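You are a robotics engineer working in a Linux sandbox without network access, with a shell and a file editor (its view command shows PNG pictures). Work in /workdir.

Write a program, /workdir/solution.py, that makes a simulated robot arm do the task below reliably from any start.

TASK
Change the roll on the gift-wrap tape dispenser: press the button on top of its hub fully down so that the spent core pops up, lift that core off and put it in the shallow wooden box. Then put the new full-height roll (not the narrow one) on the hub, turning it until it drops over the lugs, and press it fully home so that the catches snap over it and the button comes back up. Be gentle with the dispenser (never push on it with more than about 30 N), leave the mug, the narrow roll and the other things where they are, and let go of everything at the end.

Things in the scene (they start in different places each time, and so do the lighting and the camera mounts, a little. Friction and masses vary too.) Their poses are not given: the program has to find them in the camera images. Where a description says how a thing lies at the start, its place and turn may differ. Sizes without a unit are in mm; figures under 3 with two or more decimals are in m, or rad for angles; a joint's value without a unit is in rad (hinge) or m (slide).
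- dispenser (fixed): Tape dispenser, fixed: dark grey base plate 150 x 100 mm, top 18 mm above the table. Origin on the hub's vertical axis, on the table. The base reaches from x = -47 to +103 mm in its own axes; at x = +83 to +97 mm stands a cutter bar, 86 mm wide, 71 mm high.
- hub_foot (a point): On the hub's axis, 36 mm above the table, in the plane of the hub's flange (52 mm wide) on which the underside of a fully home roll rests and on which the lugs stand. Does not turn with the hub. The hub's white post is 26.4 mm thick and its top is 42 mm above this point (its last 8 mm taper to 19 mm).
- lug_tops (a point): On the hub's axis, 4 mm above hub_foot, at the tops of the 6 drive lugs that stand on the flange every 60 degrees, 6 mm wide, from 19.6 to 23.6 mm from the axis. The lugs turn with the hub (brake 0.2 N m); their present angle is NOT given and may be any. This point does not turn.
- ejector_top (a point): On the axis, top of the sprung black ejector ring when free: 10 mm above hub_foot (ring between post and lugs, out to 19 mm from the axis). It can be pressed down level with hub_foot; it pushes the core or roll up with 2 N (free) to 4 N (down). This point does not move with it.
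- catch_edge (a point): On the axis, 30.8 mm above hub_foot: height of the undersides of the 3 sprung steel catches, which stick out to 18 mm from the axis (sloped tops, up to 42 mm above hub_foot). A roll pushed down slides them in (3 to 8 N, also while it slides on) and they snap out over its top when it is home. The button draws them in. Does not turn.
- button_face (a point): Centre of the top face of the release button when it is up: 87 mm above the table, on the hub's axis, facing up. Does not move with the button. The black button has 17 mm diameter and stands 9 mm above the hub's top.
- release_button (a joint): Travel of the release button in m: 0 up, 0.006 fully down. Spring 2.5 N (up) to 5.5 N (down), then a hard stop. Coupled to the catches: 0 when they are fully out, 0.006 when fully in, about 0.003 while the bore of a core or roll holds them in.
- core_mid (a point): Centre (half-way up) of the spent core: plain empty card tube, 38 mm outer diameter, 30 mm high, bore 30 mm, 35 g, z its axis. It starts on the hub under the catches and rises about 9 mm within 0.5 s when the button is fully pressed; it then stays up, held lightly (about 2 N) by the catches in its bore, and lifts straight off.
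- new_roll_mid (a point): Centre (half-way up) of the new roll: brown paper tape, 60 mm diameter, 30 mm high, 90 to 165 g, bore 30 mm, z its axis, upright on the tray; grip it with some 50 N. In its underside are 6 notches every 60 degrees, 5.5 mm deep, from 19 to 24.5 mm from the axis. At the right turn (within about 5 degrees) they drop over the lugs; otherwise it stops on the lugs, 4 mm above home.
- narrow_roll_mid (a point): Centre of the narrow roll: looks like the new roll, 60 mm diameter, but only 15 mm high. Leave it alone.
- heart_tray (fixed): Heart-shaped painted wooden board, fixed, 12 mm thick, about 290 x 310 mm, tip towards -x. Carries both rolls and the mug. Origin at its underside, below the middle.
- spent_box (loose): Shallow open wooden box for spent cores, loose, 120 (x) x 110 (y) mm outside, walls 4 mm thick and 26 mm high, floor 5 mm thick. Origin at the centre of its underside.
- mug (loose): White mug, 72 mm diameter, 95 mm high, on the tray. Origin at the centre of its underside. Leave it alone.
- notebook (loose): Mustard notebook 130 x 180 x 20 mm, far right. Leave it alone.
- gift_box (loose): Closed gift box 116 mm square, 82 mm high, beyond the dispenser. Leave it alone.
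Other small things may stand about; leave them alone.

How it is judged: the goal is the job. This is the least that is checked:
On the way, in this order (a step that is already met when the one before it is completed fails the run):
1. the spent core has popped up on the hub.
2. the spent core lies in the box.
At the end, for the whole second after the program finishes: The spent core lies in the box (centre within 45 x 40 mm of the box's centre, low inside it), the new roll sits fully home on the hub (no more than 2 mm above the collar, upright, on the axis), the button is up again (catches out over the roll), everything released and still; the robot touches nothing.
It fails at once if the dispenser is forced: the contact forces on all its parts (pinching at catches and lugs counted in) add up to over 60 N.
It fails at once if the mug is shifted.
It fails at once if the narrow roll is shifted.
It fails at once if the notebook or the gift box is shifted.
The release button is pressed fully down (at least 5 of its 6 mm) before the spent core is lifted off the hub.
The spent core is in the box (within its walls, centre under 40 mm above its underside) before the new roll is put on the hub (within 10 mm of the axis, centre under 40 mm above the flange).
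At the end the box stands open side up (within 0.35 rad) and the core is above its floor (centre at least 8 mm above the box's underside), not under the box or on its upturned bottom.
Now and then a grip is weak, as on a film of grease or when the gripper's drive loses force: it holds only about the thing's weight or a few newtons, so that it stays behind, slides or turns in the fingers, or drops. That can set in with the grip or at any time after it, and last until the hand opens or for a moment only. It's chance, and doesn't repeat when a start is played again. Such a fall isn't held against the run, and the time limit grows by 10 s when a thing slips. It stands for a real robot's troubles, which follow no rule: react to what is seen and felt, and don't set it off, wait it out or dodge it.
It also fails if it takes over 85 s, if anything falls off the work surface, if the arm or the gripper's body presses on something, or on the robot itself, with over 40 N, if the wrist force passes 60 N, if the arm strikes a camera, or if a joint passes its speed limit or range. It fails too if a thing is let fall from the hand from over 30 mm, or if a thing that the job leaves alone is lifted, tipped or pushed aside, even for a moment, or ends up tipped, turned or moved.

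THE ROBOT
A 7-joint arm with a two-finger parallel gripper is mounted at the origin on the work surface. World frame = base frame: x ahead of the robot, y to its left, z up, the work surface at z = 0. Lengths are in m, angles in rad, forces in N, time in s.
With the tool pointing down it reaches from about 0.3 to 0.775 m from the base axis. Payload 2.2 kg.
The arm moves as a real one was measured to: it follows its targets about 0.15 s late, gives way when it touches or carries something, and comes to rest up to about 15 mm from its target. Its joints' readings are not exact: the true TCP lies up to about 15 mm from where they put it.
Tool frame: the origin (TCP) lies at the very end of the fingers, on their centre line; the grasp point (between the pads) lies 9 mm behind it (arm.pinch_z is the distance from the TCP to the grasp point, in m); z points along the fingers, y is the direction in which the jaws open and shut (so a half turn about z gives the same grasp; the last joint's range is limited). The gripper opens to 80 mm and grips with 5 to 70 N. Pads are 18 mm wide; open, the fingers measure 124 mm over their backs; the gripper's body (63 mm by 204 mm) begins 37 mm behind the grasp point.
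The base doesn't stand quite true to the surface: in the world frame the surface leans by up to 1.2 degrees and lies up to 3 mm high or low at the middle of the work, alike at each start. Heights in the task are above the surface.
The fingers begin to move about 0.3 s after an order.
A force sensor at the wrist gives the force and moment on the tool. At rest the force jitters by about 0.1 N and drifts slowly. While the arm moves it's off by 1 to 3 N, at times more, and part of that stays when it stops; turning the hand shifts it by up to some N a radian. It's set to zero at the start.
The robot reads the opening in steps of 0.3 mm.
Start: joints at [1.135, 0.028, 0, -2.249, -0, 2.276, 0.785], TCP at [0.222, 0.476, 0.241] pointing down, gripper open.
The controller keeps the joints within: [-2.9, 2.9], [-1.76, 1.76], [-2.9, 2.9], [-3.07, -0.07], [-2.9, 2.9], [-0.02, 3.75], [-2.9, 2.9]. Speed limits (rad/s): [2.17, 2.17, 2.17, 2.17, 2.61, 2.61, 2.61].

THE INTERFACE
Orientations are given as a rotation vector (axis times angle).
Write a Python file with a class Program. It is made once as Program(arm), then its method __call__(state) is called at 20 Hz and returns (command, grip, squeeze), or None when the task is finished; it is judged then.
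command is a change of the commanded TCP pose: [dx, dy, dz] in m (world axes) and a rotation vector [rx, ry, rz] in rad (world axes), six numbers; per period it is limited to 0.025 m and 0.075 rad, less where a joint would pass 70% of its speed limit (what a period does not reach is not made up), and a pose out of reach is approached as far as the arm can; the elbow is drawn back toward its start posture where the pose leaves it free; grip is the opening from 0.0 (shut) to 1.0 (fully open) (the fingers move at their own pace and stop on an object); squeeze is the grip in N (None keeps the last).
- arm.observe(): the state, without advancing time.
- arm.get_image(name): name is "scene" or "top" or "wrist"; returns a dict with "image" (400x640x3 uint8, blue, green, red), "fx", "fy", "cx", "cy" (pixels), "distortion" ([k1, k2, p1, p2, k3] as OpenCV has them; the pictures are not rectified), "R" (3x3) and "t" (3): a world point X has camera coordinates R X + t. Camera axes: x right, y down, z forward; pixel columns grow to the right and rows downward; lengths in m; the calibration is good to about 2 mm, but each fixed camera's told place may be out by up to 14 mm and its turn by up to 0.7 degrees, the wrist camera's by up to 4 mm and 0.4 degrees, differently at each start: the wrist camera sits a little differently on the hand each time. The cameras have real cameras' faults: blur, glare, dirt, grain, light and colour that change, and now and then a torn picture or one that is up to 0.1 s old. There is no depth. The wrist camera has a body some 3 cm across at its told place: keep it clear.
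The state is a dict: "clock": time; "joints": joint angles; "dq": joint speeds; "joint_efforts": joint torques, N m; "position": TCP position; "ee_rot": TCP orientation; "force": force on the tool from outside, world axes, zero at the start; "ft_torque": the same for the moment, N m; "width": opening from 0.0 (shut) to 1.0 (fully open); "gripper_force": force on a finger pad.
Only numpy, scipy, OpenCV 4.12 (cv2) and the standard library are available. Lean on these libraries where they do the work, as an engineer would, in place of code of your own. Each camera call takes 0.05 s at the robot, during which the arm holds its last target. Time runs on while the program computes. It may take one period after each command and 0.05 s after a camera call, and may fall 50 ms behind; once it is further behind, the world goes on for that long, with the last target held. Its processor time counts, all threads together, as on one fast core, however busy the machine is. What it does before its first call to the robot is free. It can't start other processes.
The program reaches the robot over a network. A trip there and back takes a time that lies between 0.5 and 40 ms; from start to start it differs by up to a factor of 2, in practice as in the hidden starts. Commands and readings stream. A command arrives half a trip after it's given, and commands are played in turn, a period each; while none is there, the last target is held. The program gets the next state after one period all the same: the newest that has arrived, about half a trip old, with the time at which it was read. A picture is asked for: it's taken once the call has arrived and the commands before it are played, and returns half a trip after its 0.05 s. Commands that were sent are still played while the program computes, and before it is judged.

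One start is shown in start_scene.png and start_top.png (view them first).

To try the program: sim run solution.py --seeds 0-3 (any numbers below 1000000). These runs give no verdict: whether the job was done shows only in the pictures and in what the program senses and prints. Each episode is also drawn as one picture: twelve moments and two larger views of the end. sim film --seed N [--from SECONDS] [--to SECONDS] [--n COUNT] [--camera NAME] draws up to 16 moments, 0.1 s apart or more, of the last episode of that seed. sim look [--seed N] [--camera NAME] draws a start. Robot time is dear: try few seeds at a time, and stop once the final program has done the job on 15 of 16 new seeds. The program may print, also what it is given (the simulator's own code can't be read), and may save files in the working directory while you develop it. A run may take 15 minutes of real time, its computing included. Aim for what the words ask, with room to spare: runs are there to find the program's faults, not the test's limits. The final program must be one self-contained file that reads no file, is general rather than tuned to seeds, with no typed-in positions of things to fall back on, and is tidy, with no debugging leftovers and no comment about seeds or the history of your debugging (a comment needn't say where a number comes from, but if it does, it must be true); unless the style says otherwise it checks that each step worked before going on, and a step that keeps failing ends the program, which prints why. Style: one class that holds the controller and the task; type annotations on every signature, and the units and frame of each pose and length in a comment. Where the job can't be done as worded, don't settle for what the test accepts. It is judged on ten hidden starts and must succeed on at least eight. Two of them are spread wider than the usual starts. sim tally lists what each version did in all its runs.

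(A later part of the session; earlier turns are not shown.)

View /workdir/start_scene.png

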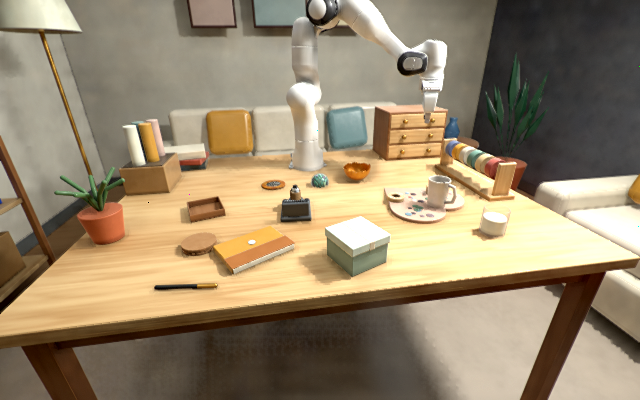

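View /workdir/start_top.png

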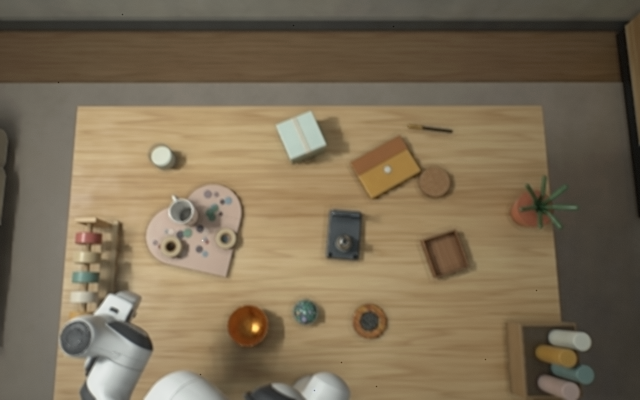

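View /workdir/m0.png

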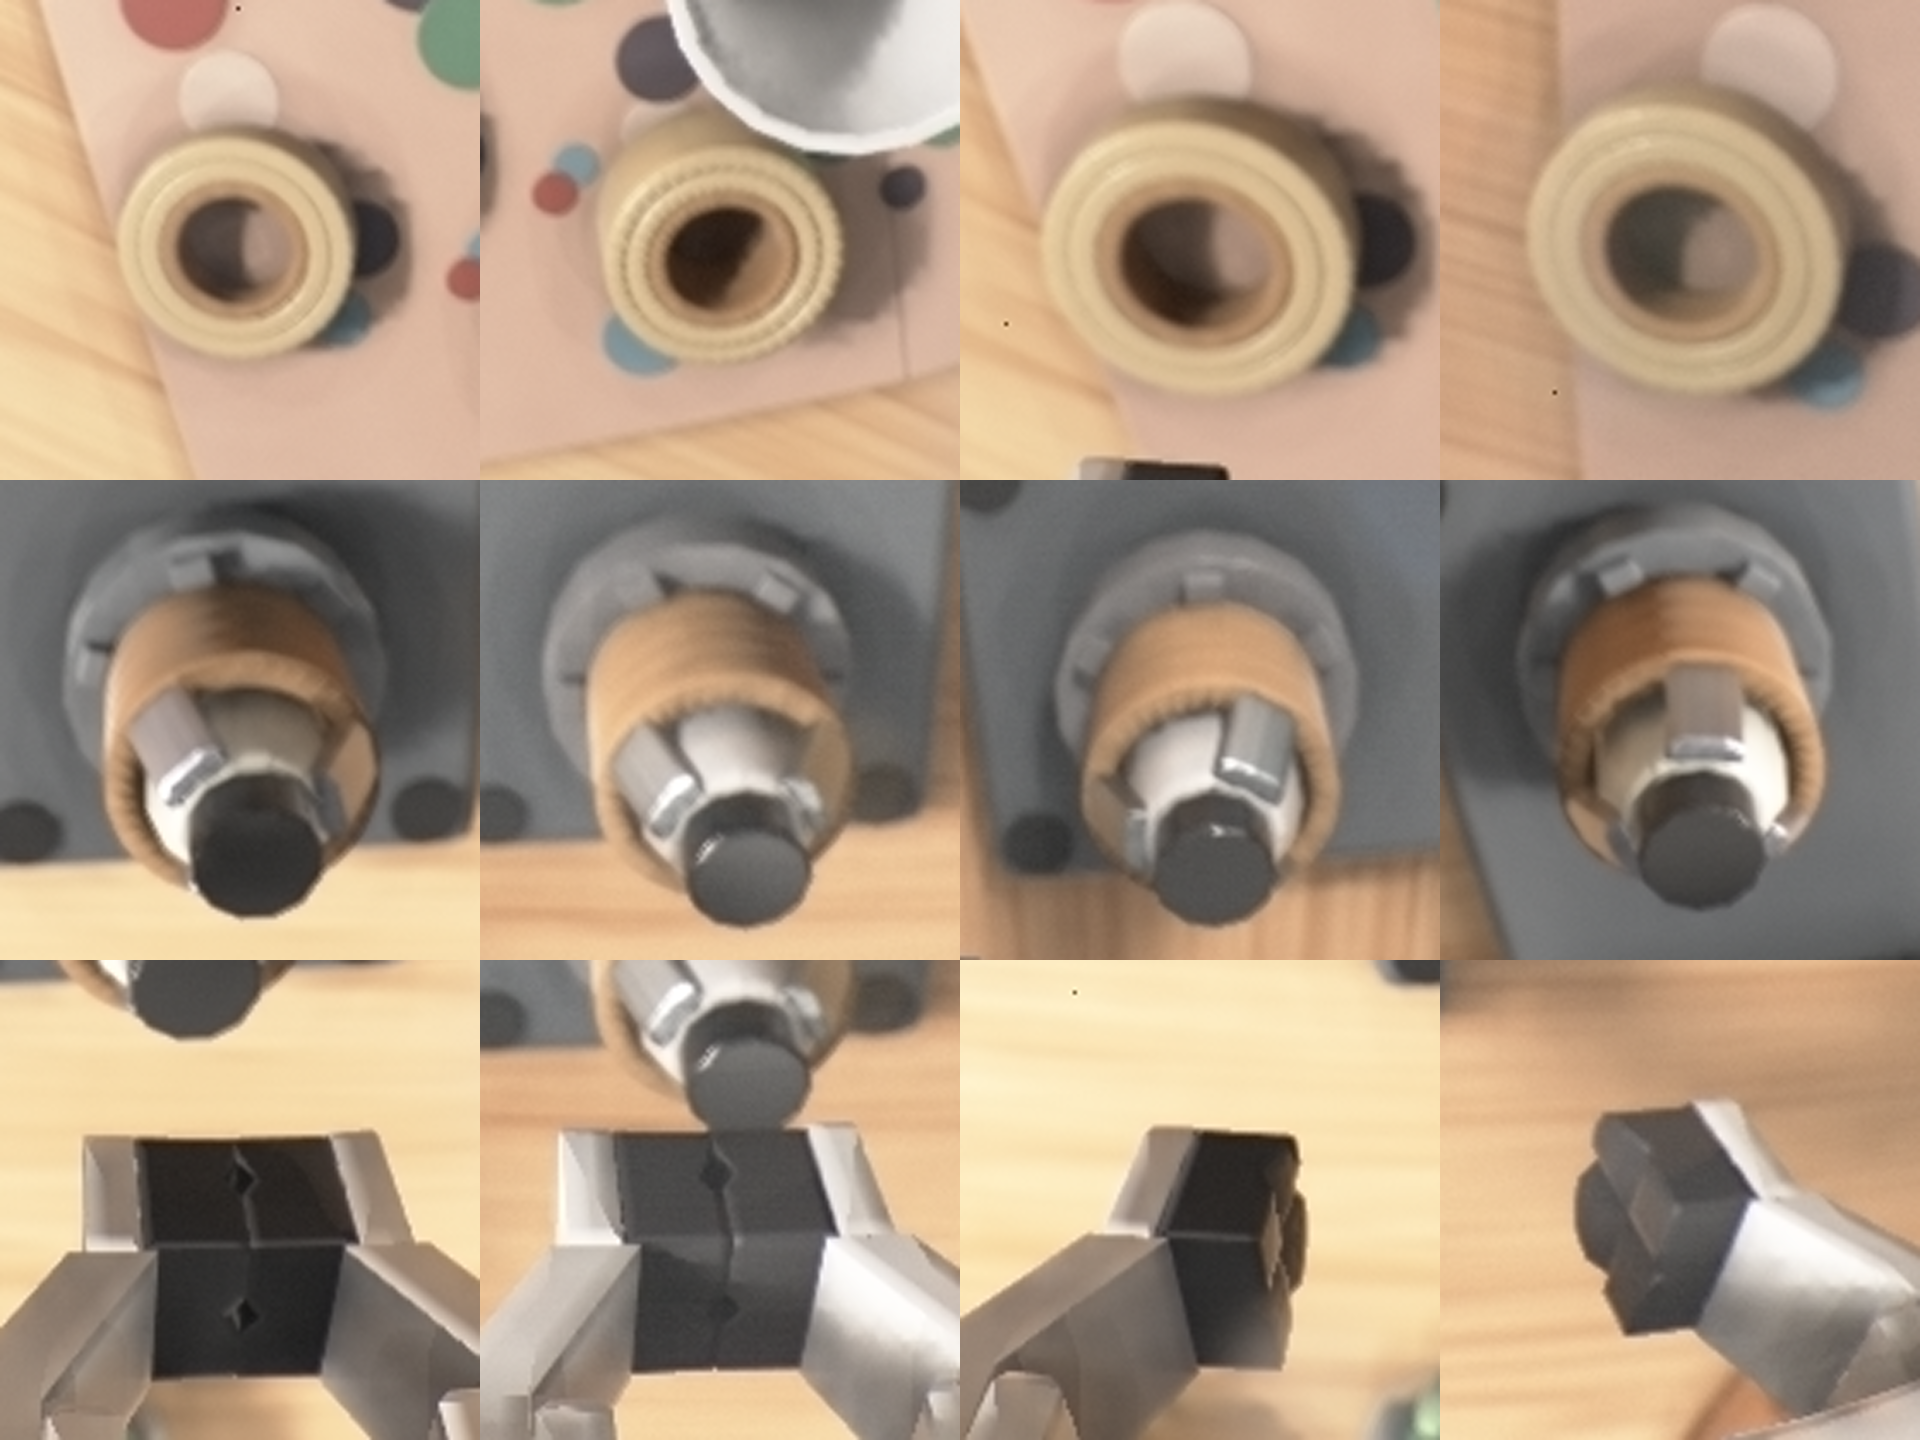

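```bash
cd /workdir; cat > vis.py <<'E'
import cv2,numpy as np,pickle,time
from scipy.spatial.transform import Rotation as Rot
from scipy.optimize import least_squares
def eye(v): return -v['R'].T@v['t']
def plan(v,c,half,res):
    n=int(round(half/res)); o=np.array(c)-[n*res,n*res,0]
    H=np.c_[v['R'][:,:2]*res,v['R']@o+v['t']]
    K=np.array([[v['fx'],0,v['cx']],[0,v['fy'],v['cy']],[0,0,1]])
    mx,my=cv2.initUndistortRectifyMap(K,v['distortion'],np.linalg.inv(H),np.eye(3),(2*n+1,)*2,cv2.CV_32FC1)
    im=cv2.remap(v['image'],mx,my,cv2.INTER_LINEAR,borderMode=cv2.BORDER_REPLICATE)
    return np.log(im.astype(np.float32)+8),(mx>0)&(mx<639)&(my>0)&(my<399)
def grad(ch,ok,knee,s=1.):
    ch=cv2.GaussianBlur(ch,(0,0),s)
    g=np.dstack([cv2.Sobel(ch,-1,1,0,scale=1/8),cv2.Sobel(ch,-1,0,1,scale=1/8)])
    return g*(ok/(np.linalg.norm(g,axis=2)+knee))[...,None].astype(np.float32)
def outline(v,c,r,top,bot,res):
    a=np.linspace(0,2*np.pi,48,endpoint=False); e=eye(v)
    P=np.vstack([np.c_[r*np.cos(a),r*np.sin(a),0*a+z] for z in (top,bot)])+c
    P=(e+(P-e)*((c[2]-e[2])/(P[:,2:]-e[2]))-c)[:,:2]/res
    n=int(abs(P).max())+4
    m=np.zeros(((2*n+1)*4,)*2,np.uint8); cv2.fillConvexPoly(m,cv2.convexHull(np.round(((P+n)*4+1.5)*16).astype(np.int32)),255,shift=4)
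    m=cv2.resize(m,None,fx=.25,fy=.25,interpolation=cv2.INTER_AREA).astype(np.float32)
    k=np.dstack([cv2.Sobel(m,-1,1,0),cv2.Sobel(m,-1,0,1)]); return k/np.linalg.norm(k,axis=2).sum()
def corr(g,k): return sum(cv2.filter2D(g[...,i],-1,k[...,i],borderType=cv2.BORDER_CONSTANT) for i in (0,1))
def dbl(g): return np.dstack([g[...,0]**2-g[...,1]**2,2*g[...,0]*g[...,1]])/(np.linalg.norm(g,axis=2,keepdims=True)+1e-9)
def peak(S,c,res,reach):
    n=S.shape[0]//2; m=min(int(reach/res),n-1); W=S[n-m:n+m+1,n-m:n+m+1]
    j,i=np.array(np.unravel_index(W.argmax(),W.shape))+n-m
    f=lambda a,b,c:np.clip(.5*(a-c)/min(a-2*b+c,-1e-9),-.5,.5)
    return np.array(c)+[(i+f(*S[j,i-1:i+2])-n)*res,(j+f(*S[j-1:j+2,i])-n)*res,0],S[j,i]
def button(v,c,reach,res):
    L,ok=plan(v,c,reach+.04,res)
    S=corr(grad(-L.mean(2),ok,.06),outline(v,c,.0085,0,-.009,res))
    S+=.5*corr(grad(L[...,2]-L[...,0],ok,.03),outline(v,c,.019,-.021,-.051,res))
    return peak(S,c,res,reach)
def rollmap(v,c,half,res):
    L,ok=plan(v,c,half,res); g=grad(-L.mean(2),ok,.02); o=lambda r:outline(v,c,r,0,0,res)
    a=corr(g,o(.015)); b=corr(grad(L[...,2]-L[...,1],ok,.01),o(.019)); 
    d=corr(grad(2*L[...,1]-L[...,0]-L[...,2]+.3*L[...,1],ok,.015),o(.03))
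    return a,b,d
if __name__=='__main__':
  for f,h in (('data/p1_3178.pkl',[.462,-.005]),('data/p1_3179.pkl',[.667,-.065])):
    ims=pickle.load(open(f,'rb'))[1]; obs=[]
    for n,v,st in ims:
        if n.startswith('hub'):
            t=time.time();p,s=button(v,np.r_[h,.087],.05,.0007); p2,s2=button(v,p,.004,.0004); print(n,np.round(p*1e3,1),np.round(p2*1e3,1),s,s2,time.time()-t)
            obs.append((eye(v),p2,Rot.from_rotvec(st['ee_rot']).as_matrix()))
    def r(x):
        o=[]
        for e,p,R in obs:
            d=p-e; e=e+R@np.r_[x[3:5],0]; o+=list((e+d*(x[2]-e[2])/d[2]-x[:3])[:2])
        return np.array(o)*1e3
    s=least_squares(r,np.r_[p2,0,0]); print(np.round(s.x*1e3,1),np.round(s.fun,2))
    for n,v,st in ims[1:3]:
        c=np.r_[st['position'][:2],.035]; S=sum(rollmap(v,c,.18,.001))
        for k in range(4):
            p,s=peak(S,c,.001,.17); cv2.circle(S,tuple(np.round((p-c)[:2]/.001+180).astype(int)),40,0,-1)
            e=eye(v); res=[]
            for z in np.arange(.01,.065,.004):
                q=e+(p-e)*(z-e[2])/(p[2]-e[2]); M=rollmap(v,q,.04,.0007); q,s2=peak(sum(M),q,.0007,.004); res.append((s2,*q*1e3,*[m[54:61,54:61].max() for m in M]))
            print(k,round(s,2),np.round(max(res),2))
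E
python3 vis.py
```

```text
hub [459.3  -6.2  87. ] [459.3  -6.3  87. ] 0.850564 0.796192 0.16259384155273438
hub [458.3  -4.8  87. ] [458.2  -4.9  87. ] 0.93105125 0.8731252 0.15083956718444824
hubshut [458.2  -5.1  87. ] [458.2  -5.1  87. ] 0.91111135 0.8549056 0.11026120185852051
hub [463.3 -11.3  87. ] [463.3 -11.5  87. ] 0.84360474 0.8265587 0.10665559768676758
hub [469.5  -7.4  87. ] [469.6  -7.6  87. ] 0.92582154 0.8775918 0.1094961166381836
[464.   -6.   90.5   3.3   1.1] [ 0.2  -0.98 -0.11  0.55 -0.13  0.37 -0.01  0.11  0.05 -0.06]
0 2.1 [  2.02 478.46 315.42  38.     0.71   0.62   0.7 ]
1 1.85 [  2.   507.4  217.29  54.     0.78   0.62   0.62]
2 0.95 [1.0900e+00 5.2388e+02 3.5699e+02 1.0000e+01 7.6000e-01 3.6000e-01
 6.0000e-02]
3 0.71 [6.4000e-01 5.3237e+02 1.7829e+02 3.4000e+01 4.5000e-01 1.7000e-01
 5.0000e-02]
0 2.08 [  2.01 478.15 316.91  38.     0.7    0.64   0.68]
1 1.58 [1.7200e+00 5.0477e+02 2.1685e+02 5.0000e+01 6.9000e-01 5.8000e-01
 4.5000e-01]
2 0.85 [1.0900e+00 5.2221e+02 3.5836e+02 1.0000e+01 8.0000e-01 3.8000e-01
 3.0000e-02]
3 0.61 [5.8000e-01 6.4373e+02 2.4837e+02 2.2000e+01 4.2000e-01 2.1000e-01
 8.0000e-02]
hub [648.8 -79.3  87. ] [648.1 -80.   87. ] 0.6160374 0.6621868 0.10983967781066895
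hub [647.8 -78.2  87. ] [646.9 -78.9  87. ] 0.7231819 0.8112636 0.1138460636138916
hubshut [648.3 -78.4  87. ] [646.7 -79.   87. ] 0.54264915 0.6518326 0.12424492835998535
hub [654.  -79.9  87. ] [653.2 -80.4  87. ] 0.7262494 0.814575 0.10577726364135742
hub [655.7 -74.9  87. ] [655.  -75.5  87. ] 0.7873855 0.8231329 0.11151528358459473
[651.2 -76.8  89.6   2.   -1.9] [ 0.21 -0.91 -0.13  0.48 -0.29  0.35  0.13  0.3   0.08 -0.22]
0 2.12 [  2.03 535.68 236.25  38.     0.76   0.55   0.72]
1 1.68 [  1.78 510.29  91.08  54.     0.73   0.54   0.52]
2 0.88 [1.0100e+00 5.9435e+02 2.4135e+02 1.0000e+01 7.3000e-01 3.4000e-01
 4.0000e-02]
3 0.7 [6.2000e-01 6.3665e+02 5.0430e+01 2.2000e+01 3.6000e-01 2.9000e-01
 1.1000e-01]
0 2.09 [  1.98 535.79 236.96  38.     0.74   0.56   0.69]
1 1.25 [1.210e+00 6.381e+02 6.790e+01 1.000e+01 5.300e-01 4.700e-01 2.300e-01]
2 1.01 [9.4000e-01 4.7486e+02 6.8080e+01 1.4000e+01 5.9000e-01 3.5000e-01
 8.0000e-02]
3 0.74 [9.2000e-01 5.9289e+02 2.4194e+02 1.0000e+01 7.3000e-01 3.2000e-01
 1.0000e-02]
```

```bash
cd /workdir; cat > solution.py <<'E'
"""Change the roll on the tape dispenser.

Lengths are in m, angles in rad, forces in N and times in s. Positions are in the world
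(base) frame as the joint readings give it, unless a comment says otherwise. The tool always
points down; its yaw is the world heading of its x axis, the side that carries the camera.
"""
from collections import deque
from typing import Any, Callable, Generator, Optional

import cv2
import numpy as np
from scipy.optimize import least_squares
from scipy.spatial.transform import Rotation

Vec = np.ndarray
View = dict[str, Any]                     # a picture with its calibration
Steps = Generator[Vec, None, Any]         # yields one pose command per period

DT = 0.05
UP = np.array([0.0, 0.0, 1.0])

# Heights above the work surface and sizes, m.
BUTTON_TOP, BUTTON_TRAVEL, BUTTON_R = 0.087, 0.006, 0.0085
FLANGE_TOP, LUG_H = 0.036, 0.004
CORE_R, CORE_H, CORE_POP, BORE_R = 0.019, 0.030, 0.009, 0.015
ROLL_R, ROLL_H, NARROW_H = 0.030, 0.030, 0.015
TRAY_TOP, MUG_R, MUG_H = 0.012, 0.036, 0.095
BOX_SIZE, BOX_TOP, BOX_FLOOR = (0.120, 0.110), 0.026, 0.005
PLATE_SIZE, PLATE_AHEAD = (0.150, 0.100), 0.028   # the plate's middle lies ahead of the hub
GIFT_SIZE, GIFT_TOP = (0.116, 0.116), 0.082
CUTTER_AHEAD, CUTTER_TOP = 0.090, 0.071

# The hand, m.
FULL_OPENING = 0.080
CAMERA_OUT = 0.084                        # wrist camera from the tool axis, along tool x
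GRIP_DEPTH = 0.015                        # TCP below the top of a gripped ring
TRAVEL_Z = 0.145                          # TCP height at which a held ring clears the mug
YAW_RANGE = (-1.95, 3.5)                  # rad, yaw less the TCP's bearing, within joint 7's range


class Program:
    """The task, its perception and the arm's controller, stepped at 20 Hz."""

    def __init__(self, arm: Any) -> None:
        self.arm = arm
        self.state: dict[str, Any] = {}
        self.goal = np.zeros(3)           # wanted TCP position, m, world
        self.yaw = 0.0                    # wanted tool yaw, rad, world
        self.trail: deque[Vec] = deque(maxlen=5)   # recent goals [x, y, z, yaw], spanning the lag
        self.trim = np.zeros(6)           # integrated pose error, m and rad, world
        self.sent = (np.zeros(3), Rotation.identity())   # commanded TCP pose, m, world
        self.opening = FULL_OPENING       # wanted finger gap, m
        self.squeeze = 30.0               # N
        self.zero = np.zeros(6)           # force (N) and moment (N m) read out of contact, world
        self.mount = np.zeros(3)          # correction of the wrist camera's place, m, tool frame
        self.hub = np.zeros(3)            # centre of the raised button's face, m, world
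        self.box = np.zeros(3)            # middle of the box's rim, m, world
        self.tray = np.zeros(3)           # middle of the tray's top, m, world
        self.floor = 0.0                  # world z of the work surface at the hub, m
        self.things: dict[str, tuple[Vec, float]] = {}   # top's centre (m, world) and radius (m)
        self.steps = self._task()

    def __call__(self, state: dict[str, Any]) -> Optional[tuple[Vec, float, float]]:
        self.state = state
        command = next(self.steps, None)
        if command is None:
            return None
        return command, self.opening / FULL_OPENING, self.squeeze

    def _say(self, text: str) -> None:
        print(f"{self.state['clock']:5.1f} s  {text}")

    # ---------------------------------------------------------------- the task

    def _task(self) -> Steps:
        self.goal = self.state["position"].copy()
        attitude = Rotation.from_rotvec(self.state["ee_rot"])
        self.yaw = self._bearing(attitude.apply([1.0, 0.0, 0.0]))
        self.sent = (self.goal.copy(), attitude)
        self._survey()
        yield from self._find_rolls()
        yield from self._find_hub()
        yield from self._press_button()
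        yield from self._pull_core()
        yield from self._box_core()
        yield from self._pick_roll()
        yield from self._thread_roll()
        yield from self._turn_roll()
        yield from self._seat_roll()

    def _survey(self) -> bool:
        """Place the dispenser, box, tray and gift box roughly, from the top camera."""
        res = 0.005
        centre = np.array([0.55, 0.0, 0.015])     # m, world: the middle of the arm's reach
        image, _ = self._plan(self._picture("top"), centre, 0.66, res)
        tint = self._log(image) - self._log(cv2.medianBlur(image, 81))   # against the table's colour
        dark, blue, red = -tint.mean(2), tint[..., 0] - tint[..., 2], tint[..., 2] - tint[..., 1]
        pink = blue + 2 * red
        x, y = self._grid(image.shape[0], res) + centre[:2, None, None]
        reach = (x > 0.29) & (np.hypot(x, y) < 0.85) & (abs(y) < 0.56)

        def sat(channel: Vec, full: float) -> Vec:
            return np.clip(channel / full, 0, 1)

        def rectangle(evidence: Vec, size: tuple[float, float], span: int) -> tuple[Vec, float, float]:
            found = []
            u, v = self._grid(49, res)
            for turn in np.radians(np.arange(-span, span, 12)):
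                c, s = np.cos(turn), np.sin(turn)
                out = np.maximum(abs(c * u + s * v) - size[0] / 2, abs(c * v - s * u) - size[1] / 2)
                inside, rim = out < 0, (out > 0) & (out < 0.02)
                fit = cv2.filter2D(evidence, -1, inside / inside.sum() - rim / rim.sum())
                found.append((*self._peak(fit * reach, centre, res), turn))
            return max(found, key=lambda f: f[1])

        plate, plate_fit, turn = rectangle(np.sqrt(sat(dark, 0.6) * sat(blue, 0.4)), PLATE_SIZE, 90)
        box, box_fit, _ = rectangle(
            np.sqrt(sat(dark, 0.5) * sat(red, 0.12)) * (1 - sat(-pink, 0.1)), BOX_SIZE, 45)
        gift, gift_fit, _ = rectangle(
            sat(blue, 0.4) * sat(-red, 0.15) * (1 - sat(dark, 0.2)), GIFT_SIZE, 45)
        disc = cv2.getStructuringElement(cv2.MORPH_ELLIPSE, (55, 55))
        painted = np.sqrt(sat(blue, 0.2) * sat(pink, 0.08)) * (1 - sat(dark - 0.3, 0.3))
        self.tray, tray_fit = self._peak(cv2.filter2D(painted, -1, disc / disc.sum()) * reach, centre, res)

        self.hub = np.r_[(plate - PLATE_AHEAD * self._heading(turn))[:2], BUTTON_TOP]
        self.cutter = self._heading(turn)
        self.box = np.r_[box[:2], BOX_TOP]
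        if gift_fit > 0.3:
            self.things["gift box"] = (np.r_[gift[:2], GIFT_TOP], 0.075)
        self._say(f"survey {self.hub} {turn} {box} {self.tray} {gift} {plate_fit, box_fit, tray_fit, gift_fit}")
        return min(plate_fit, box_fit, tray_fit) > 0.2

    def _find_rolls(self) -> Steps:
        """Triangulate both rolls and the mug from two wrist views; the taller roll is the new one."""
        bearing = self._bearing(self.tray)
        out, side = self._heading(bearing), self._heading(bearing + np.pi / 2)
        views = []
        for shift in (0.06, -0.06):
            yield from self._move(np.r_[(self.tray - 0.075 * out + shift * side)[:2], 0.23], bearing)
            views.append((yield from self._look()))
        level = np.r_[self.tray[:2], TRAY_TOP + ROLL_H]
        seen = [self._peaks(self._roll_map(v, level, 0.22, 0.0014), level, 0.0014, 2) for v in views]
        rolls = []
        for first, fit in seen[0]:
            second, other_fit = min(seen[1], key=lambda s: np.linalg.norm(s[0] - first))
            marks = [self._peak(self._roll_map(v, p, 0.04, 0.0007), p, 0.0007, 0.004)[0]
                     for v, p in zip(views, (first, second))]
            top, miss = self._triangulate(views, marks)
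            self._say(f"roll {top} {fit} {other_fit} {miss}")
            rolls.append(top)
        narrow, self.roll = sorted(rolls, key=lambda top: top[2])
        self.things["narrow roll"] = (narrow, ROLL_R)
        level = np.r_[self.tray[:2], self.roll[2] - ROLL_H + MUG_H]
        rim, fit = self._peak(sum(self._mug_map(v, level, 0.2, 0.0014) for v in views), level, 0.0014)
        self._say(f"mug {rim} {fit}")
        self.things["mug"] = (rim, MUG_R)
        return True

    def _find_hub(self) -> Steps:
        """Sight the button three times, which also gives the camera's offset from the tool axis."""
        yaw = self._bearing(self.hub)
        views, marks = [], []
        for turn, back, height, reach in ((0.0, 0.06, 0.07, 0.06), (0.0, 0.0, 0.045, 0.02),
                                          (np.pi / 2, 0.0, 0.045, 0.02)):
            yield from self._move(self.hub - back * self._heading(yaw) + height * UP, yaw + turn)
            views.append((yield from self._look()))
            mark, fit = self._see_button(views[-1], reach)
            self._say(f"button {mark} {fit}")
            marks.append(mark)
            self.hub[:2] = mark[:2]

        def misfit(x: Vec) -> Vec:
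            rays = [self._along(v["eye"] + v["tool"].apply([*x[3:], 0]), m - v["eye"], x[2]) - x[:3]
                    for v, m in zip(views, marks)]
            return 1000 * np.r_[np.ravel(rays), 0.1 * x[3:], 0.05 * (x[2] - BUTTON_TOP)]

        fit = least_squares(misfit, np.r_[self.hub, 0, 0], x_scale=0.001)
        self.hub = fit.x[:3]
        self.mount[:2] += fit.x[3:]
        self._say(f"hub {self.hub} mount {self.mount} {fit.fun}")
        self.things["hub"] = (self.hub.copy(), ROLL_R)
        self.things["cutter"] = (np.r_[(self.hub + CUTTER_AHEAD * self.cutter)[:2], CUTTER_TOP], 0.045)
        return True

    def _press_button(self) -> Steps:
        self.opening = 0.0
        yield from self._move(self.hub + 0.014 * UP, self.yaw)
        yield from self._until(lambda: self._gap() < 0.002, 2.0)
        yield from self._settle(0.001)
        yield from self._tare()
        touch = None
        for _ in range(120):
            yield from self._press(13.0, 0.012, False)
            if touch is None and self._load() > 1.5:
                touch = self._height()
            if self._load() > 11.0:
                break
        for _ in range(12):
            yield from self._press(13.0, 0.012, False)
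        bottom = self._height()
        self._say(f"pressed {touch} {bottom} {self._load()}")
        top = bottom + BUTTON_TRAVEL
        self.mount[2] += self.hub[2] - top
        self.hub[2] = top
        self.floor = top - BUTTON_TOP
        yield from self._move(self.hub + 0.012 * UP, self.yaw, 0.08)
        return True

    def _pull_core(self) -> Steps:
        self.opening = 0.062
        yield from self._until(lambda: self._gap() > 0.058, 2.0)
        yield from self._look()
        z = self.floor + FLANGE_TOP + CORE_POP + CORE_H - GRIP_DEPTH
        yield from self._move(np.r_[self.hub[:2], z], self.yaw, 0.08)
        yield from self._settle(0.001)
        yield from self._tare()
        yield from self._grip(25.0)
        self._say(f"core {self._gap()} {self._wrench()} {self.state['position'] - self.hub}")
        while self.goal[2] < self.hub[2] + 0.025:
            yield from self._press(-9.0, 0.04, True)
        yield from self._move(np.r_[self.hub[:2], self.floor + TRAVEL_Z], self.yaw)
        return True

    def _box_core(self) -> Steps:
        yaw = self._clear_yaw(np.r_[self.box[:2], 0.015], 0.056)
        yield from self._move(np.r_[self.box[:2], self.floor + TRAVEL_Z], yaw)
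        view = yield from self._look()
        self.box, fit = self._see_box(view)
        self._say(f"box {self.box} {fit}")
        yield from self._move(np.r_[self.box[:2], self.floor + 0.06], yaw)
        yield from self._move(np.r_[self.box[:2], self.floor + 0.036], yaw, 0.08)
        yield from self._tare()
        for _ in range(60):
            yield from self._press(5.0, 0.02, False)
            if self._load() > 2.5:
                break
        self._say(f"down {self._height() - self.floor}")
        self.opening = 0.054
        yield from self._until(lambda: self._gap() > 0.05, 2.0)
        yield from self._move(np.r_[self.box[:2], self.floor + TRAVEL_Z], yaw)
        yield from self._look()
        return True

    def _pick_roll(self) -> Steps:
        self.opening = FULL_OPENING
        yaw = self._clear_yaw(self.roll - GRIP_DEPTH * UP, FULL_OPENING)
        yield from self._move(np.r_[self.roll[:2], self.floor + 0.135], yaw)
        view = yield from self._look()
        self.roll[2] -= self.mount[2]
        self.roll, fit = self._peak(self._roll_map(view, self.roll, 0.06, 0.0007), self.roll, 0.0007, 0.025)
        self._say(f"roll {self.roll} {fit} yaw {yaw}")
        yield from self._move(self.roll + 0.025 * UP, yaw)
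        yield from self._look()
        yield from self._move(self.roll - GRIP_DEPTH * UP, yaw, 0.08)
        yield from self._settle(0.001)
        yield from self._tare()
        yield from self._grip(50.0)
        self.held = Rotation.from_rotvec(self.state["ee_rot"]).inv().apply(self.roll - self.state["position"])
        self._say(f"held {self.held} {self._gap()}")
        self.held[1] = 0
        yield from self._move(np.r_[self.goal[:2], self.floor + TRAVEL_Z], yaw, 0.2)
        return True

    def _thread_roll(self) -> Steps:
        yaw = self._bearing(self.hub) + np.clip(self.yaw - self._bearing(self.hub), -0.3, 2.5)
        yield from self._move(np.r_[self.hub[:2], self.floor + TRAVEL_Z + 0.02], yaw)
        view = yield from self._look()
        self._say(f"button {self._see_button(view, 0.01)}")
        over = self.hub + (ROLL_H + 0.008) * UP - self._down(yaw).apply(self.held)
        yield from self._move(over, yaw, 0.08)
        yield from self._settle(0.0007)
        yield from self._look()
        yield from self._tare()
        for _ in range(160):
            yield from self._press(14.0, 0.02, True)
            if self._load() > 12.5:
                break
        self._say(f"threaded {self._height() - self.held[2] - ROLL_H - self.floor}")
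        yield from self._look()
        return True

    def _turn_roll(self) -> Steps:
        for _ in range(15):
            yield from self._press(9.0, 0.02, True)
        for _ in range(80):
            self.yaw -= 0.35 * DT
            yield from self._press(9.0, 0.02, True)
        self._say(f"turned {self._height() - self.held[2] - ROLL_H - self.floor}")
        yield from self._look()
        return True

    def _seat_roll(self) -> Steps:
        self.yaw += 0.04
        for _ in range(30):
            yield from self._press(18.0, 0.02, True)
        self._say(f"seated {self._height() - self.held[2] - ROLL_H - self.floor}")
        for _ in range(40):
            yield from self._press(-10.0, 0.02, True)
        self._say(f"pulled {self._height() - self.held[2] - ROLL_H - self.floor}")
        for _ in range(15):
            yield from self._press(0.0, 0.02, True)
        self.opening = FULL_OPENING
        yield from self._until(lambda: self._gap() > 0.075, 2.0)
        yield from self._move(np.r_[self.goal[:2], self.floor + 0.125], self.yaw)
        yield from self._look()
        return True

    def _clear_yaw(self, tcp: Vec, opening: float) -> float:
        """The yaw nearest the present one that keeps the hand well clear of all things at `tcp`."""
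        # Boxes about the hand in the tool frame, m: middle (x, y), half sizes, underside above the TCP.
        parts = [(0.0, 0.0, 0.010, opening / 2 + 0.015, 0.0), (0.0, 0.0, 0.012, opening / 2 + 0.022, 0.018),
                 (0.0, 0.0, 0.032, 0.102, 0.046), (0.06, -0.017, 0.045, 0.02, 0.072)]
        yaws = self._bearing(tcp) + np.arange(*YAW_RANGE, 0.05)
        room = np.full(len(yaws), 0.035)
        for top, radius in self.things.values():
            x, y = (top - tcp)[:2]
            u, v = x * np.cos(yaws) + y * np.sin(yaws), x * np.sin(yaws) - y * np.cos(yaws)
            for mid_u, mid_v, half_u, half_v, underside in parts:
                beside = np.hypot(np.maximum(abs(u - mid_u) - half_u, 0),
                                  np.maximum(abs(v - mid_v) - half_v, 0)) - radius
                room = np.minimum(room, np.maximum(beside, 2 * (tcp[2] + underside - top[2])))
        best = np.argmax(room - 0.002 * abs(yaws - self.yaw))
        self._say(f"room {room[best]}")
        return float(yaws[best])

    # ---------------------------------------------------------------- the controller

    def _step(self, hold_height: bool = True) -> Steps:
        """One period: command the goal plus a trim that works off the sag and the joints' friction."""
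        self.trail.append(np.r_[self.goal, self.yaw])
        due, swept = self.trail[0], self.trail[-1] - self.trail[0]
        if np.linalg.norm(swept[:3]) < 0.02 and abs(swept[3]) < 0.1:
            error = np.r_[due[:3] - self.state["position"],
                          (self._down(due[3]) * Rotation.from_rotvec(self.state["ee_rot"]).inv()).as_rotvec()]
            gain = np.array([3.0, 3.0, 3.0 * hold_height, 2.0, 2.0, 2.0 * hold_height])
            self.trim = np.clip(self.trim + gain * DT * error, -0.04, 0.04)
        position, attitude = self.sent
        shift = self.goal + self.trim[:3] - position
        turn = (Rotation.from_rotvec(self.trim[3:]) * self._down(self.yaw) * attitude.inv()).as_rotvec()
        shift *= 0.024 / max(np.linalg.norm(shift), 0.024)
        turn *= 0.072 / max(np.linalg.norm(turn), 0.072)
        self.sent = (position + shift, Rotation.from_rotvec(turn) * attitude)
        yield np.r_[shift, turn]

    def _move(self, goal: Vec, yaw: float, speed: float = 0.4) -> Steps:
        """Go straight to `goal` (m, world) and `yaw`, no faster than `speed` (m/s)."""
        start, start_yaw = self.goal.copy(), self.yaw
        swing = self._bearing(goal) - self._bearing(start)
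        turn = max(abs(yaw - start_yaw), abs(yaw - start_yaw - swing) * 0.85, abs(swing))
        count = int(1.5 * max(np.linalg.norm(goal - start) / speed, turn / 1.35, 0.3) / DT)
        for u in np.linspace(0, 1, count + 1)[1:]:
            share = u * u * (3 - 2 * u)
            self.goal, self.yaw = start + share * (goal - start), start_yaw + share * (yaw - start_yaw)
            yield from self._step()

    def _press(self, force: float, speed: float, give: bool) -> Steps:
        """One period of pushing down with `force` (up if negative), giving way sideways if asked."""
        self.goal[2] -= DT * np.clip(0.002 * (force - self._load()), -speed, speed)
        if give:
            side = self._wrench()[:2]
            self.goal[:2] += DT * 0.001 * (side - np.clip(side, -1.0, 1.0))
        yield from self._step(hold_height=False)

    def _until(self, done: Callable[[], bool], timeout: float) -> Steps:
        for _ in range(round(timeout / DT)):
            if done():
                return True
            yield from self._step()
        return done()

    def _settle(self, tolerance: float) -> Steps:
        """Wait until the TCP rests within `tolerance` (m) of its goal."""
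        yield from self._until(
            lambda: np.linalg.norm(self.goal - self.state["position"]) < tolerance and self._still(), 1.5)

    def _tare(self) -> Steps:
        readings = []
        for _ in range(4):
            yield from self._step()
            readings.append(np.r_[self.state["force"], self.state["ft_torque"]])
        self.zero = np.mean(readings, axis=0)

    def _grip(self, squeeze: float) -> Steps:
        """Close the fingers until they stop, letting the hand centre itself on the thing."""
        self.opening, self.squeeze = 0.0, squeeze
        gaps = []
        while len(gaps) < 12 or (gaps[-4] - gaps[-1] > 0.0005 and len(gaps) < 50):
            yield from self._press(0.0, 0.0, True)
            gaps.append(self._gap())

    def _still(self) -> bool:
        return np.abs(self.state["dq"]).max() < 0.025

    def _wrench(self) -> Vec:
        return np.r_[self.state["force"], self.state["ft_torque"]] - self.zero

    def _load(self) -> float:
        return self._wrench()[2]

    def _height(self) -> float:
        return self.state["position"][2]

    def _gap(self) -> float:
        return self.state["width"] * FULL_OPENING

    @staticmethod
    def _down(yaw: float) -> Rotation:
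        return Rotation.from_euler("xz", [np.pi, yaw])

    @staticmethod
    def _heading(angle: float) -> Vec:
        return np.array([np.cos(angle), np.sin(angle), 0.0])

    @staticmethod
    def _bearing(point: Vec) -> float:
        return float(np.arctan2(point[1], point[0]))

    # ---------------------------------------------------------------- perception

    def _picture(self, name: str) -> View:
        """A picture, with the camera's corrected place `eye` (m, world) and the tool's attitude."""
        view = dict(self.arm.get_image(name))
        view["image"] = cv2.medianBlur(view["image"], 3)
        view["tool"] = Rotation.from_rotvec(self.state["ee_rot"])
        view["eye"] = -view["R"].T @ view["t"]
        if name == "wrist":
            view["eye"] += view["tool"].apply(self.mount)
        return view

    def _look(self) -> Steps:
        """A wrist picture, once the arm has stood still for longer than a picture can be old."""
        calm = 0
        for _ in range(24):
            yield from self._step()
            calm = calm + 1 if np.abs(self.state["dq"]).max() < 0.04 else 0
            if calm >= 3:
                break
        return self._picture("wrist")

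    def _see_button(self, view: View, reach: float) -> tuple[Vec, float]:
        res = 0.0005
        image, valid = self._plan(view, self.hub, reach + 0.03, res)
        log = self._log(image)
        fit = self._match(self._edges(-log.mean(2), valid, 0.05),
                          self._cylinder(view, self.hub, res, BUTTON_R, 0.0, -0.009))
        fit += 0.5 * self._match(self._edges(log[..., 2] - log[..., 0], valid, 0.025),
                                 self._cylinder(view, self.hub, res, CORE_R, -0.021, -0.051))
        return self._peak(fit, self.hub, res, reach)

    def _see_box(self, view: View) -> tuple[Vec, float]:
        res, level = 0.002, np.r_[self.box[:2], self.floor + BOX_TOP]
        image, valid = self._plan(view, level, 0.15, res)
        log = self._log(image)
        edges = self._edges(log[..., 2] - 1.5 * log[..., 1], valid, 0.015)
        corners = np.array([[1, 1, 0], [1, -1, 0], [-1, -1, 0], [-1, 1, 0]]) * [*BOX_SIZE, 0] / 2
        fits = []
        for turn in np.arange(0, np.pi, np.pi / 30):
            rim = Rotation.from_rotvec(turn * UP).apply(corners)
            fits.append(self._match(edges, self._outline(view, level, res, np.r_[rim, rim - BOX_TOP * UP])))
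        return self._peak(np.max(fits, axis=0), level, res, 0.07)

    def _roll_map(self, view: View, level: Vec, half: float, res: float) -> Vec:
        """How like a roll's top each place is: dark bore, orange card ring, yellow tape."""
        image, valid = self._plan(view, level, half, res)
        blue, green, red = cv2.split(self._log(image))
        rings = ((-(blue + green + red) / 3, 0.02, BORE_R), (red - green, 0.01, CORE_R),
                 (2.3 * green - blue - red, 0.015, ROLL_R))
        return sum(self._match(self._edges(channel, valid, knee), self._cylinder(view, level, res, radius, 0, 0))
                   for channel, knee, radius in rings) / 3

    def _mug_map(self, view: View, level: Vec, half: float, res: float) -> Vec:
        """How like the mug's rim each place is: a thin bright ring round a colourless inside."""
        image, valid = self._plan(view, level, half, res)
        log = self._log(image)
        bright, white = self._edges(log[..., 0], valid, 0.02), self._edges(log[..., 0] - log[..., 2], valid, 0.01)
        outer, inner = (self._cylinder(view, level, res, r, 0, 0) for r in (MUG_R, MUG_R - 0.004))
        return (self._match(bright + white, outer) - self._match(bright, inner)) / 3

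    @staticmethod
    def _plan(view: View, level: Vec, half: float, res: float) -> tuple[Vec, Vec]:
        """The picture laid on the level plane through `level` (m, world), and where it is valid.

        The plan reaches `half` (m) each way, at `res` (m) a pixel; columns run along x, rows along y.
        """
        n = round(half / res)
        corner = level - [n * res, n * res, 0]
        to_camera = view["R"] @ np.c_[res * np.eye(3)[:, :2], corner - view["eye"]]
        lens = np.array([[view["fx"], 0, view["cx"]], [0, view["fy"], view["cy"]], [0, 0, 1]])
        u, v = cv2.initUndistortRectifyMap(lens, view["distortion"], np.linalg.inv(to_camera), np.eye(3),
                                           (2 * n + 1, 2 * n + 1), cv2.CV_32FC1)
        rows, columns = view["image"].shape[:2]
        image = cv2.remap(view["image"], u, v, cv2.INTER_LINEAR, borderMode=cv2.BORDER_REPLICATE)
        return image, (u > 0) & (u < columns - 1) & (v > 0) & (v < rows - 1)

    @staticmethod
    def _log(image: Vec) -> Vec:
        return np.log(image.astype(np.float32) + 6)

    @staticmethod
    def _grid(size: int, res: float) -> Vec:
        """The x and y (m) of a square plan's pixels, from its middle."""
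        line = (np.arange(size) - size // 2) * res
        return np.array(np.meshgrid(line, line))

    @staticmethod
    def _edges(channel: Vec, valid: Vec, knee: float) -> Vec:
        """The channel's gradient, levelling off to unit length where it is well above `knee`."""
        smooth = cv2.GaussianBlur(channel, (0, 0), 1.0)
        dx, dy = (cv2.Sobel(smooth, -1, *order, scale=1 / 8) for order in ((1, 0), (0, 1)))
        scale = valid / (cv2.magnitude(dx, dy) + np.float32(knee))
        return np.array([dx * scale, dy * scale])

    @classmethod
    def _outline(cls, view: View, level: Vec, res: float, points: Vec) -> Vec:
        """Inward normals of a convex body's silhouette in the plan; `points` are m from `level`."""
        flat = (cls._along(view["eye"], level + points - view["eye"], level[2]) - level)[:, :2] / res
        n, fine = int(abs(flat).max()) + 3, 4
        mask = np.zeros(((2 * n + 1) * fine,) * 2, np.uint8)
        hull = cv2.convexHull(np.round(16 * ((flat + n + 0.5) * fine - 0.5)).astype(np.int32))
        cv2.fillConvexPoly(mask, hull, 255, shift=4)
        mask = cv2.resize(mask, (2 * n + 1,) * 2, interpolation=cv2.INTER_AREA)
        normals = np.array([cv2.Sobel(mask, cv2.CV_32F, *order) for order in ((1, 0), (0, 1))])
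        return normals / np.hypot(*normals).sum()

    @classmethod
    def _cylinder(cls, view: View, level: Vec, res: float, radius: float, top: float, bottom: float) -> Vec:
        """The outline of an upright cylinder whose ends lie `top` and `bottom` (m) above `level`."""
        angles = np.linspace(0, 2 * np.pi, 48, endpoint=False)
        ring = radius * np.c_[np.cos(angles), np.sin(angles), np.zeros(48)]
        return cls._outline(view, level, res, np.r_[ring + top * UP, ring + bottom * UP])

    @staticmethod
    def _match(edges: Vec, outline: Vec) -> Vec:
        """How well the edges follow the outline at each place, up to 1."""
        return sum(cv2.filter2D(e, -1, o, borderType=cv2.BORDER_CONSTANT) for e, o in zip(edges, outline))

    @staticmethod
    def _peak(fit: Vec, level: Vec, res: float, reach: float = 1.0) -> tuple[Vec, float]:
        """The best place (m, world) within `reach` (m) of a plan's middle, and its fit."""
        n = len(fit) // 2
        m = min(round(reach / res), n - 1)
        _, best, _, place = cv2.minMaxLoc(fit[n - m:n + m + 1, n - m:n + m + 1])
        column, row = np.array(place) + n - m
        fine = [np.clip((a - c) / min(2 * (a - 2 * b + c), -1e-9), -0.5, 0.5)
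                for a, b, c in (fit[row, column - 1:column + 2], fit[row - 1:row + 2, column])]
        return level + res * np.array([column + fine[0] - n, row + fine[1] - n, 0.0]), best

    @classmethod
    def _peaks(cls, fit: Vec, level: Vec, res: float, count: int) -> list[tuple[Vec, float]]:
        """The `count` best places that lie at least a roll's radius apart."""
        x, y = cls._grid(len(fit), res) + level[:2, None, None]
        found = []
        for _ in range(count):
            found.append(cls._peak(fit, level, res))
            fit = fit * (np.hypot(x - found[-1][0][0], y - found[-1][0][1]) > ROLL_R)
        return found

    @staticmethod
    def _along(eye: Vec, ray: Vec, z: float) -> Vec:
        """Where rays from `eye` reach the height `z` (m, world)."""
        return eye + ray * (z - eye[2]) / ray[..., 2:]

    @classmethod
    def _triangulate(cls, views: list[View], marks: list[Vec]) -> tuple[Vec, float]:
        """The point (m, world) where the sight lines through `marks` meet, and by how far they miss."""
        fit = least_squares(
            lambda p: 1000 * np.ravel([cls._along(v["eye"], m - v["eye"], p[2]) - p for v, m in zip(views, marks)]),
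            marks[0], x_scale=0.001)
        return fit.x, abs(fit.fun).max() / 1000
E
cat > devtail.py <<'E'

import pickle,os,traceback
np.set_printoptions(precision=4,suppress=True,linewidth=200)
_P=Program
class Program(_P):
    def __init__(s,arm):
        super().__init__(arm); s.log=[]; s.ims=[]; s.msgs=[]
    def _picture(s,name):
        v=super()._picture(name); s.ims.append((name,v,s.state)); return v
    def _say(s,t):
        s.msgs.append((s.state['clock'],t)); super()._say(t)
    def __call__(s,st):
        try: r=super().__call__(st)
        except Exception: print(traceback.format_exc()); r=None
        s.log.append((st,s.goal.copy(),s.yaw,s.trim.copy(),s._wrench(),s.opening))
        if r is None or (st['clock']>84 and not hasattr(s,'dumped')):
            s.dumped=1; pickle.dump((s.log,s.ims,s.msgs,dict(hub=s.hub,floor=s.floor,mount=s.mount,box=s.box,tray=s.tray,things=s.things)),open('data/r_%d.pkl'%os.getpid(),'wb')); print('PID',os.getpid())
        return r
E
cat > show.py <<'E'
import pickle,sys,cv2,numpy as np
log,ims=pickle.load(open('data/r_%s.pkl'%sys.argv[1],'rb'))[:2]
a=[cv2.putText(cv2.resize(i[1]['image'],(480,300)),'%d %.1f'%(k,i[2]['clock']),(5,20),0,.7,(255,0,0),2) for k,i in enumerate(ims)]
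while len(a)%4:a.append(a[0]*0)
cv2.imwrite('m0.png',np.vstack([np.hstack(a[i:i+4]) for i in range(0,len(a),4)]))
E
cat > tab.py <<'E'
import pickle,sys,numpy as np
from scipy.spatial.transform import Rotation as R
log,ims,msgs,d=pickle.load(open('data/r_%s.pkl'%sys.argv[1],'rb'))
a,b,n=map(float,sys.argv[2:5]); o=np.r_[d['hub'][:2],d['floor']]
f=lambda v,w=6,p=1:' '.join('%*.*f'%(w,p,x) for x in np.atleast_1d(v))
for st,g,y,tr,w,op in log[::int(n)]:
    if a<=st['clock']<=b:
        e=(R.from_rotvec(st['ee_rot'])*R.from_euler('xz',[np.pi,y]).inv()).as_rotvec()
        print(f(st['clock'],5,2),'|p',f((st['position']-o)*1e3),'|g',f((g-o)*1e3),'|tr',f(tr[:3]*1e3,4),'|y',f(np.degrees(y)),f(np.degrees(e),4),'|F',f(w[:3],5),'|M',f(w[3:]*1e3,4,0),'|',f(st['width']*80,4),f(st['gripper_force'],2,0))
E
cat > go.sh <<'E'
cd /workdir; cat solution.py devtail.py $2 > dev.py; sim run dev.py --seeds $1
E
time sh go.sh 0-1
```

```text
seed 0: ran (63.94 s, 0.05 s of it while the program computed)
  peaks (forces smoothed over 0.04 s; joint_speed as a share of its limit): {'wrist_N': 17.19, 'joint_speed': 0.62}
  printed:
      0.0 s  survey [0.4994 0.0348 0.087 ] -0.7330382858376184 [ 0.4896 -0.3905  0.015 ] [0.6525 0.2077 0.015 ] [ 0.8109 -0.0051  0.015 ] (0.5486769080162048, 0.5786057710647583, 0.4340824484825134, 0.6744077205657959)
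      4.5 s  roll [0.6019 0.2591 0.0469] 0.688988983631134 0.5654802918434143 0.0004862047026952254
      4.5 s  roll [0.5822 0.1478 0.0348] 0.6245893239974976 0.5623591542243958 0.0004923673067527279
      4.5 s  mug [0.6911 0.1856 0.1119] 0.49338990449905396
      6.6 s  button [0.4929 0.0268 0.087 ] 0.8824233412742615
      8.2 s  button [0.4899 0.0273 0.087 ] 0.8186731338500977
     10.7 s  button [0.4992 0.0229 0.087 ] 0.5776864290237427
     10.7 s  hub [0.4963 0.0293 0.0939] mount [ 0.0022 -0.001   0.    ] [ 0.0011 -0.2271  0.     -0.0174  0.2316  0.      0.0163 -0.0045  0.      0.2217 -0.1019  0.3445]
     17.2 s  pressed 0.09504739271367095 0.08886840314418976 12.79149748117647
     22.1 s  core 0.03688944099378882 [ 0.7768  0.0567 -0.1719  0.0017 -0.1952 -0.0008] [-0.     -0.0001 -0.0252]
     25.8 s  room 0.035
     28.6 s  box [ 0.4848 -0.4041  0.0339] 0.6584961414337158
     31.8 s  down 0.018325256842080126
     33.4 s  room 0.035
     37.1 s  roll [0.6049 0.2598 0.0479] 0.5272478461265564 yaw 2.006487874032744
     41.5 s  held [ 0.     -0.0011 -0.0159] 0.05851428571428571
     44.3 s  button (array([0.4968, 0.0276, 0.0949]), 0.4547345042228699)
     50.9 s  threaded 0.03565862484214548
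     55.9 s  turned 0.03186071304744907
     58.2 s  seated 0.031481239122024954
     60.2 s  pulled 0.03337457904644703
    PID 5440
seed 1: ran (63.18 s, 0.15 s of it while the program computed)
  peaks (forces smoothed over 0.04 s; joint_speed as a share of its limit): {'wrist_N': 21.73, 'joint_speed': 0.7}
  printed:
      0.0 s  survey [0.436  0.0988 0.087 ] 0.3141592653589793 [ 0.4835 -0.2196  0.015 ] [0.6344 0.3281 0.015 ] [0.761  0.0698 0.015 ] (0.7948951125144958, 0.6576828360557556, 0.5771920084953308, 0.7436203956604004)
      4.3 s  roll [0.5784 0.3353 0.0349] 0.782448947429657 0.763507068157196 0.00043845934581709933
      4.3 s  roll [0.6421 0.2126 0.0513] 0.7533540725708008 0.7764372825622559 0.00039469427903149334
      4.3 s  mug [0.7066 0.3062 0.1163] 0.6412054300308228
      6.5 s  button [0.4511 0.0738 0.087 ] 0.6715712547302246
      8.2 s  button [0.4473 0.0739 0.087 ] 0.8256621360778809
     10.5 s  button [0.4532 0.0665 0.087 ] 0.8173321485519409
     10.5 s  hub [0.4536 0.0732 0.0938] mount [0.0018 0.003  0.    ] [ 0.0215  0.097   0.     -0.0211 -0.0724  0.     -0.0005 -0.0246  0.      0.1754  0.3012  0.3411]
     17.0 s  pressed 0.09574630008988251 0.0896061812334428 12.955483466802493
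     21.9 s  core 0.036571428571428574 [ 1.3671  0.3332 -0.25    0.0272 -0.2611 -0.0165] [ 0.0002 -0.0001 -0.0247]
     25.5 s  room 0.035
     27.8 s  box [ 0.4899 -0.2465  0.0346] 0.6714268922805786
     31.1 s  down 0.017978967856718146
     32.6 s  room 0.025394498740615758
     35.4 s  roll [0.6458 0.213  0.0531] 0.7212827801704407 yaw 1.5698033819383863
     39.8 s  held [ 0.0002  0.0006 -0.0161] 0.05851428571428571
     42.4 s  button (array([0.454 , 0.071 , 0.0956]), 0.4154379963874817)
     49.2 s  threaded 0.041408941293881535
     54.1 s  turned 0.037789777500600474
     56.9 s  seated 0.037285431670535815
     58.9 s  pulled 0.03926568306868046
    PID 5441
seed 0 drawn, picture: /workdir/pics/film_6_0.png
seed 1 drawn, picture: /workdir/pics/film_6_1.png
2 run

real	4m38.670s
user	0m0.076s
sys	0m0.017s
```

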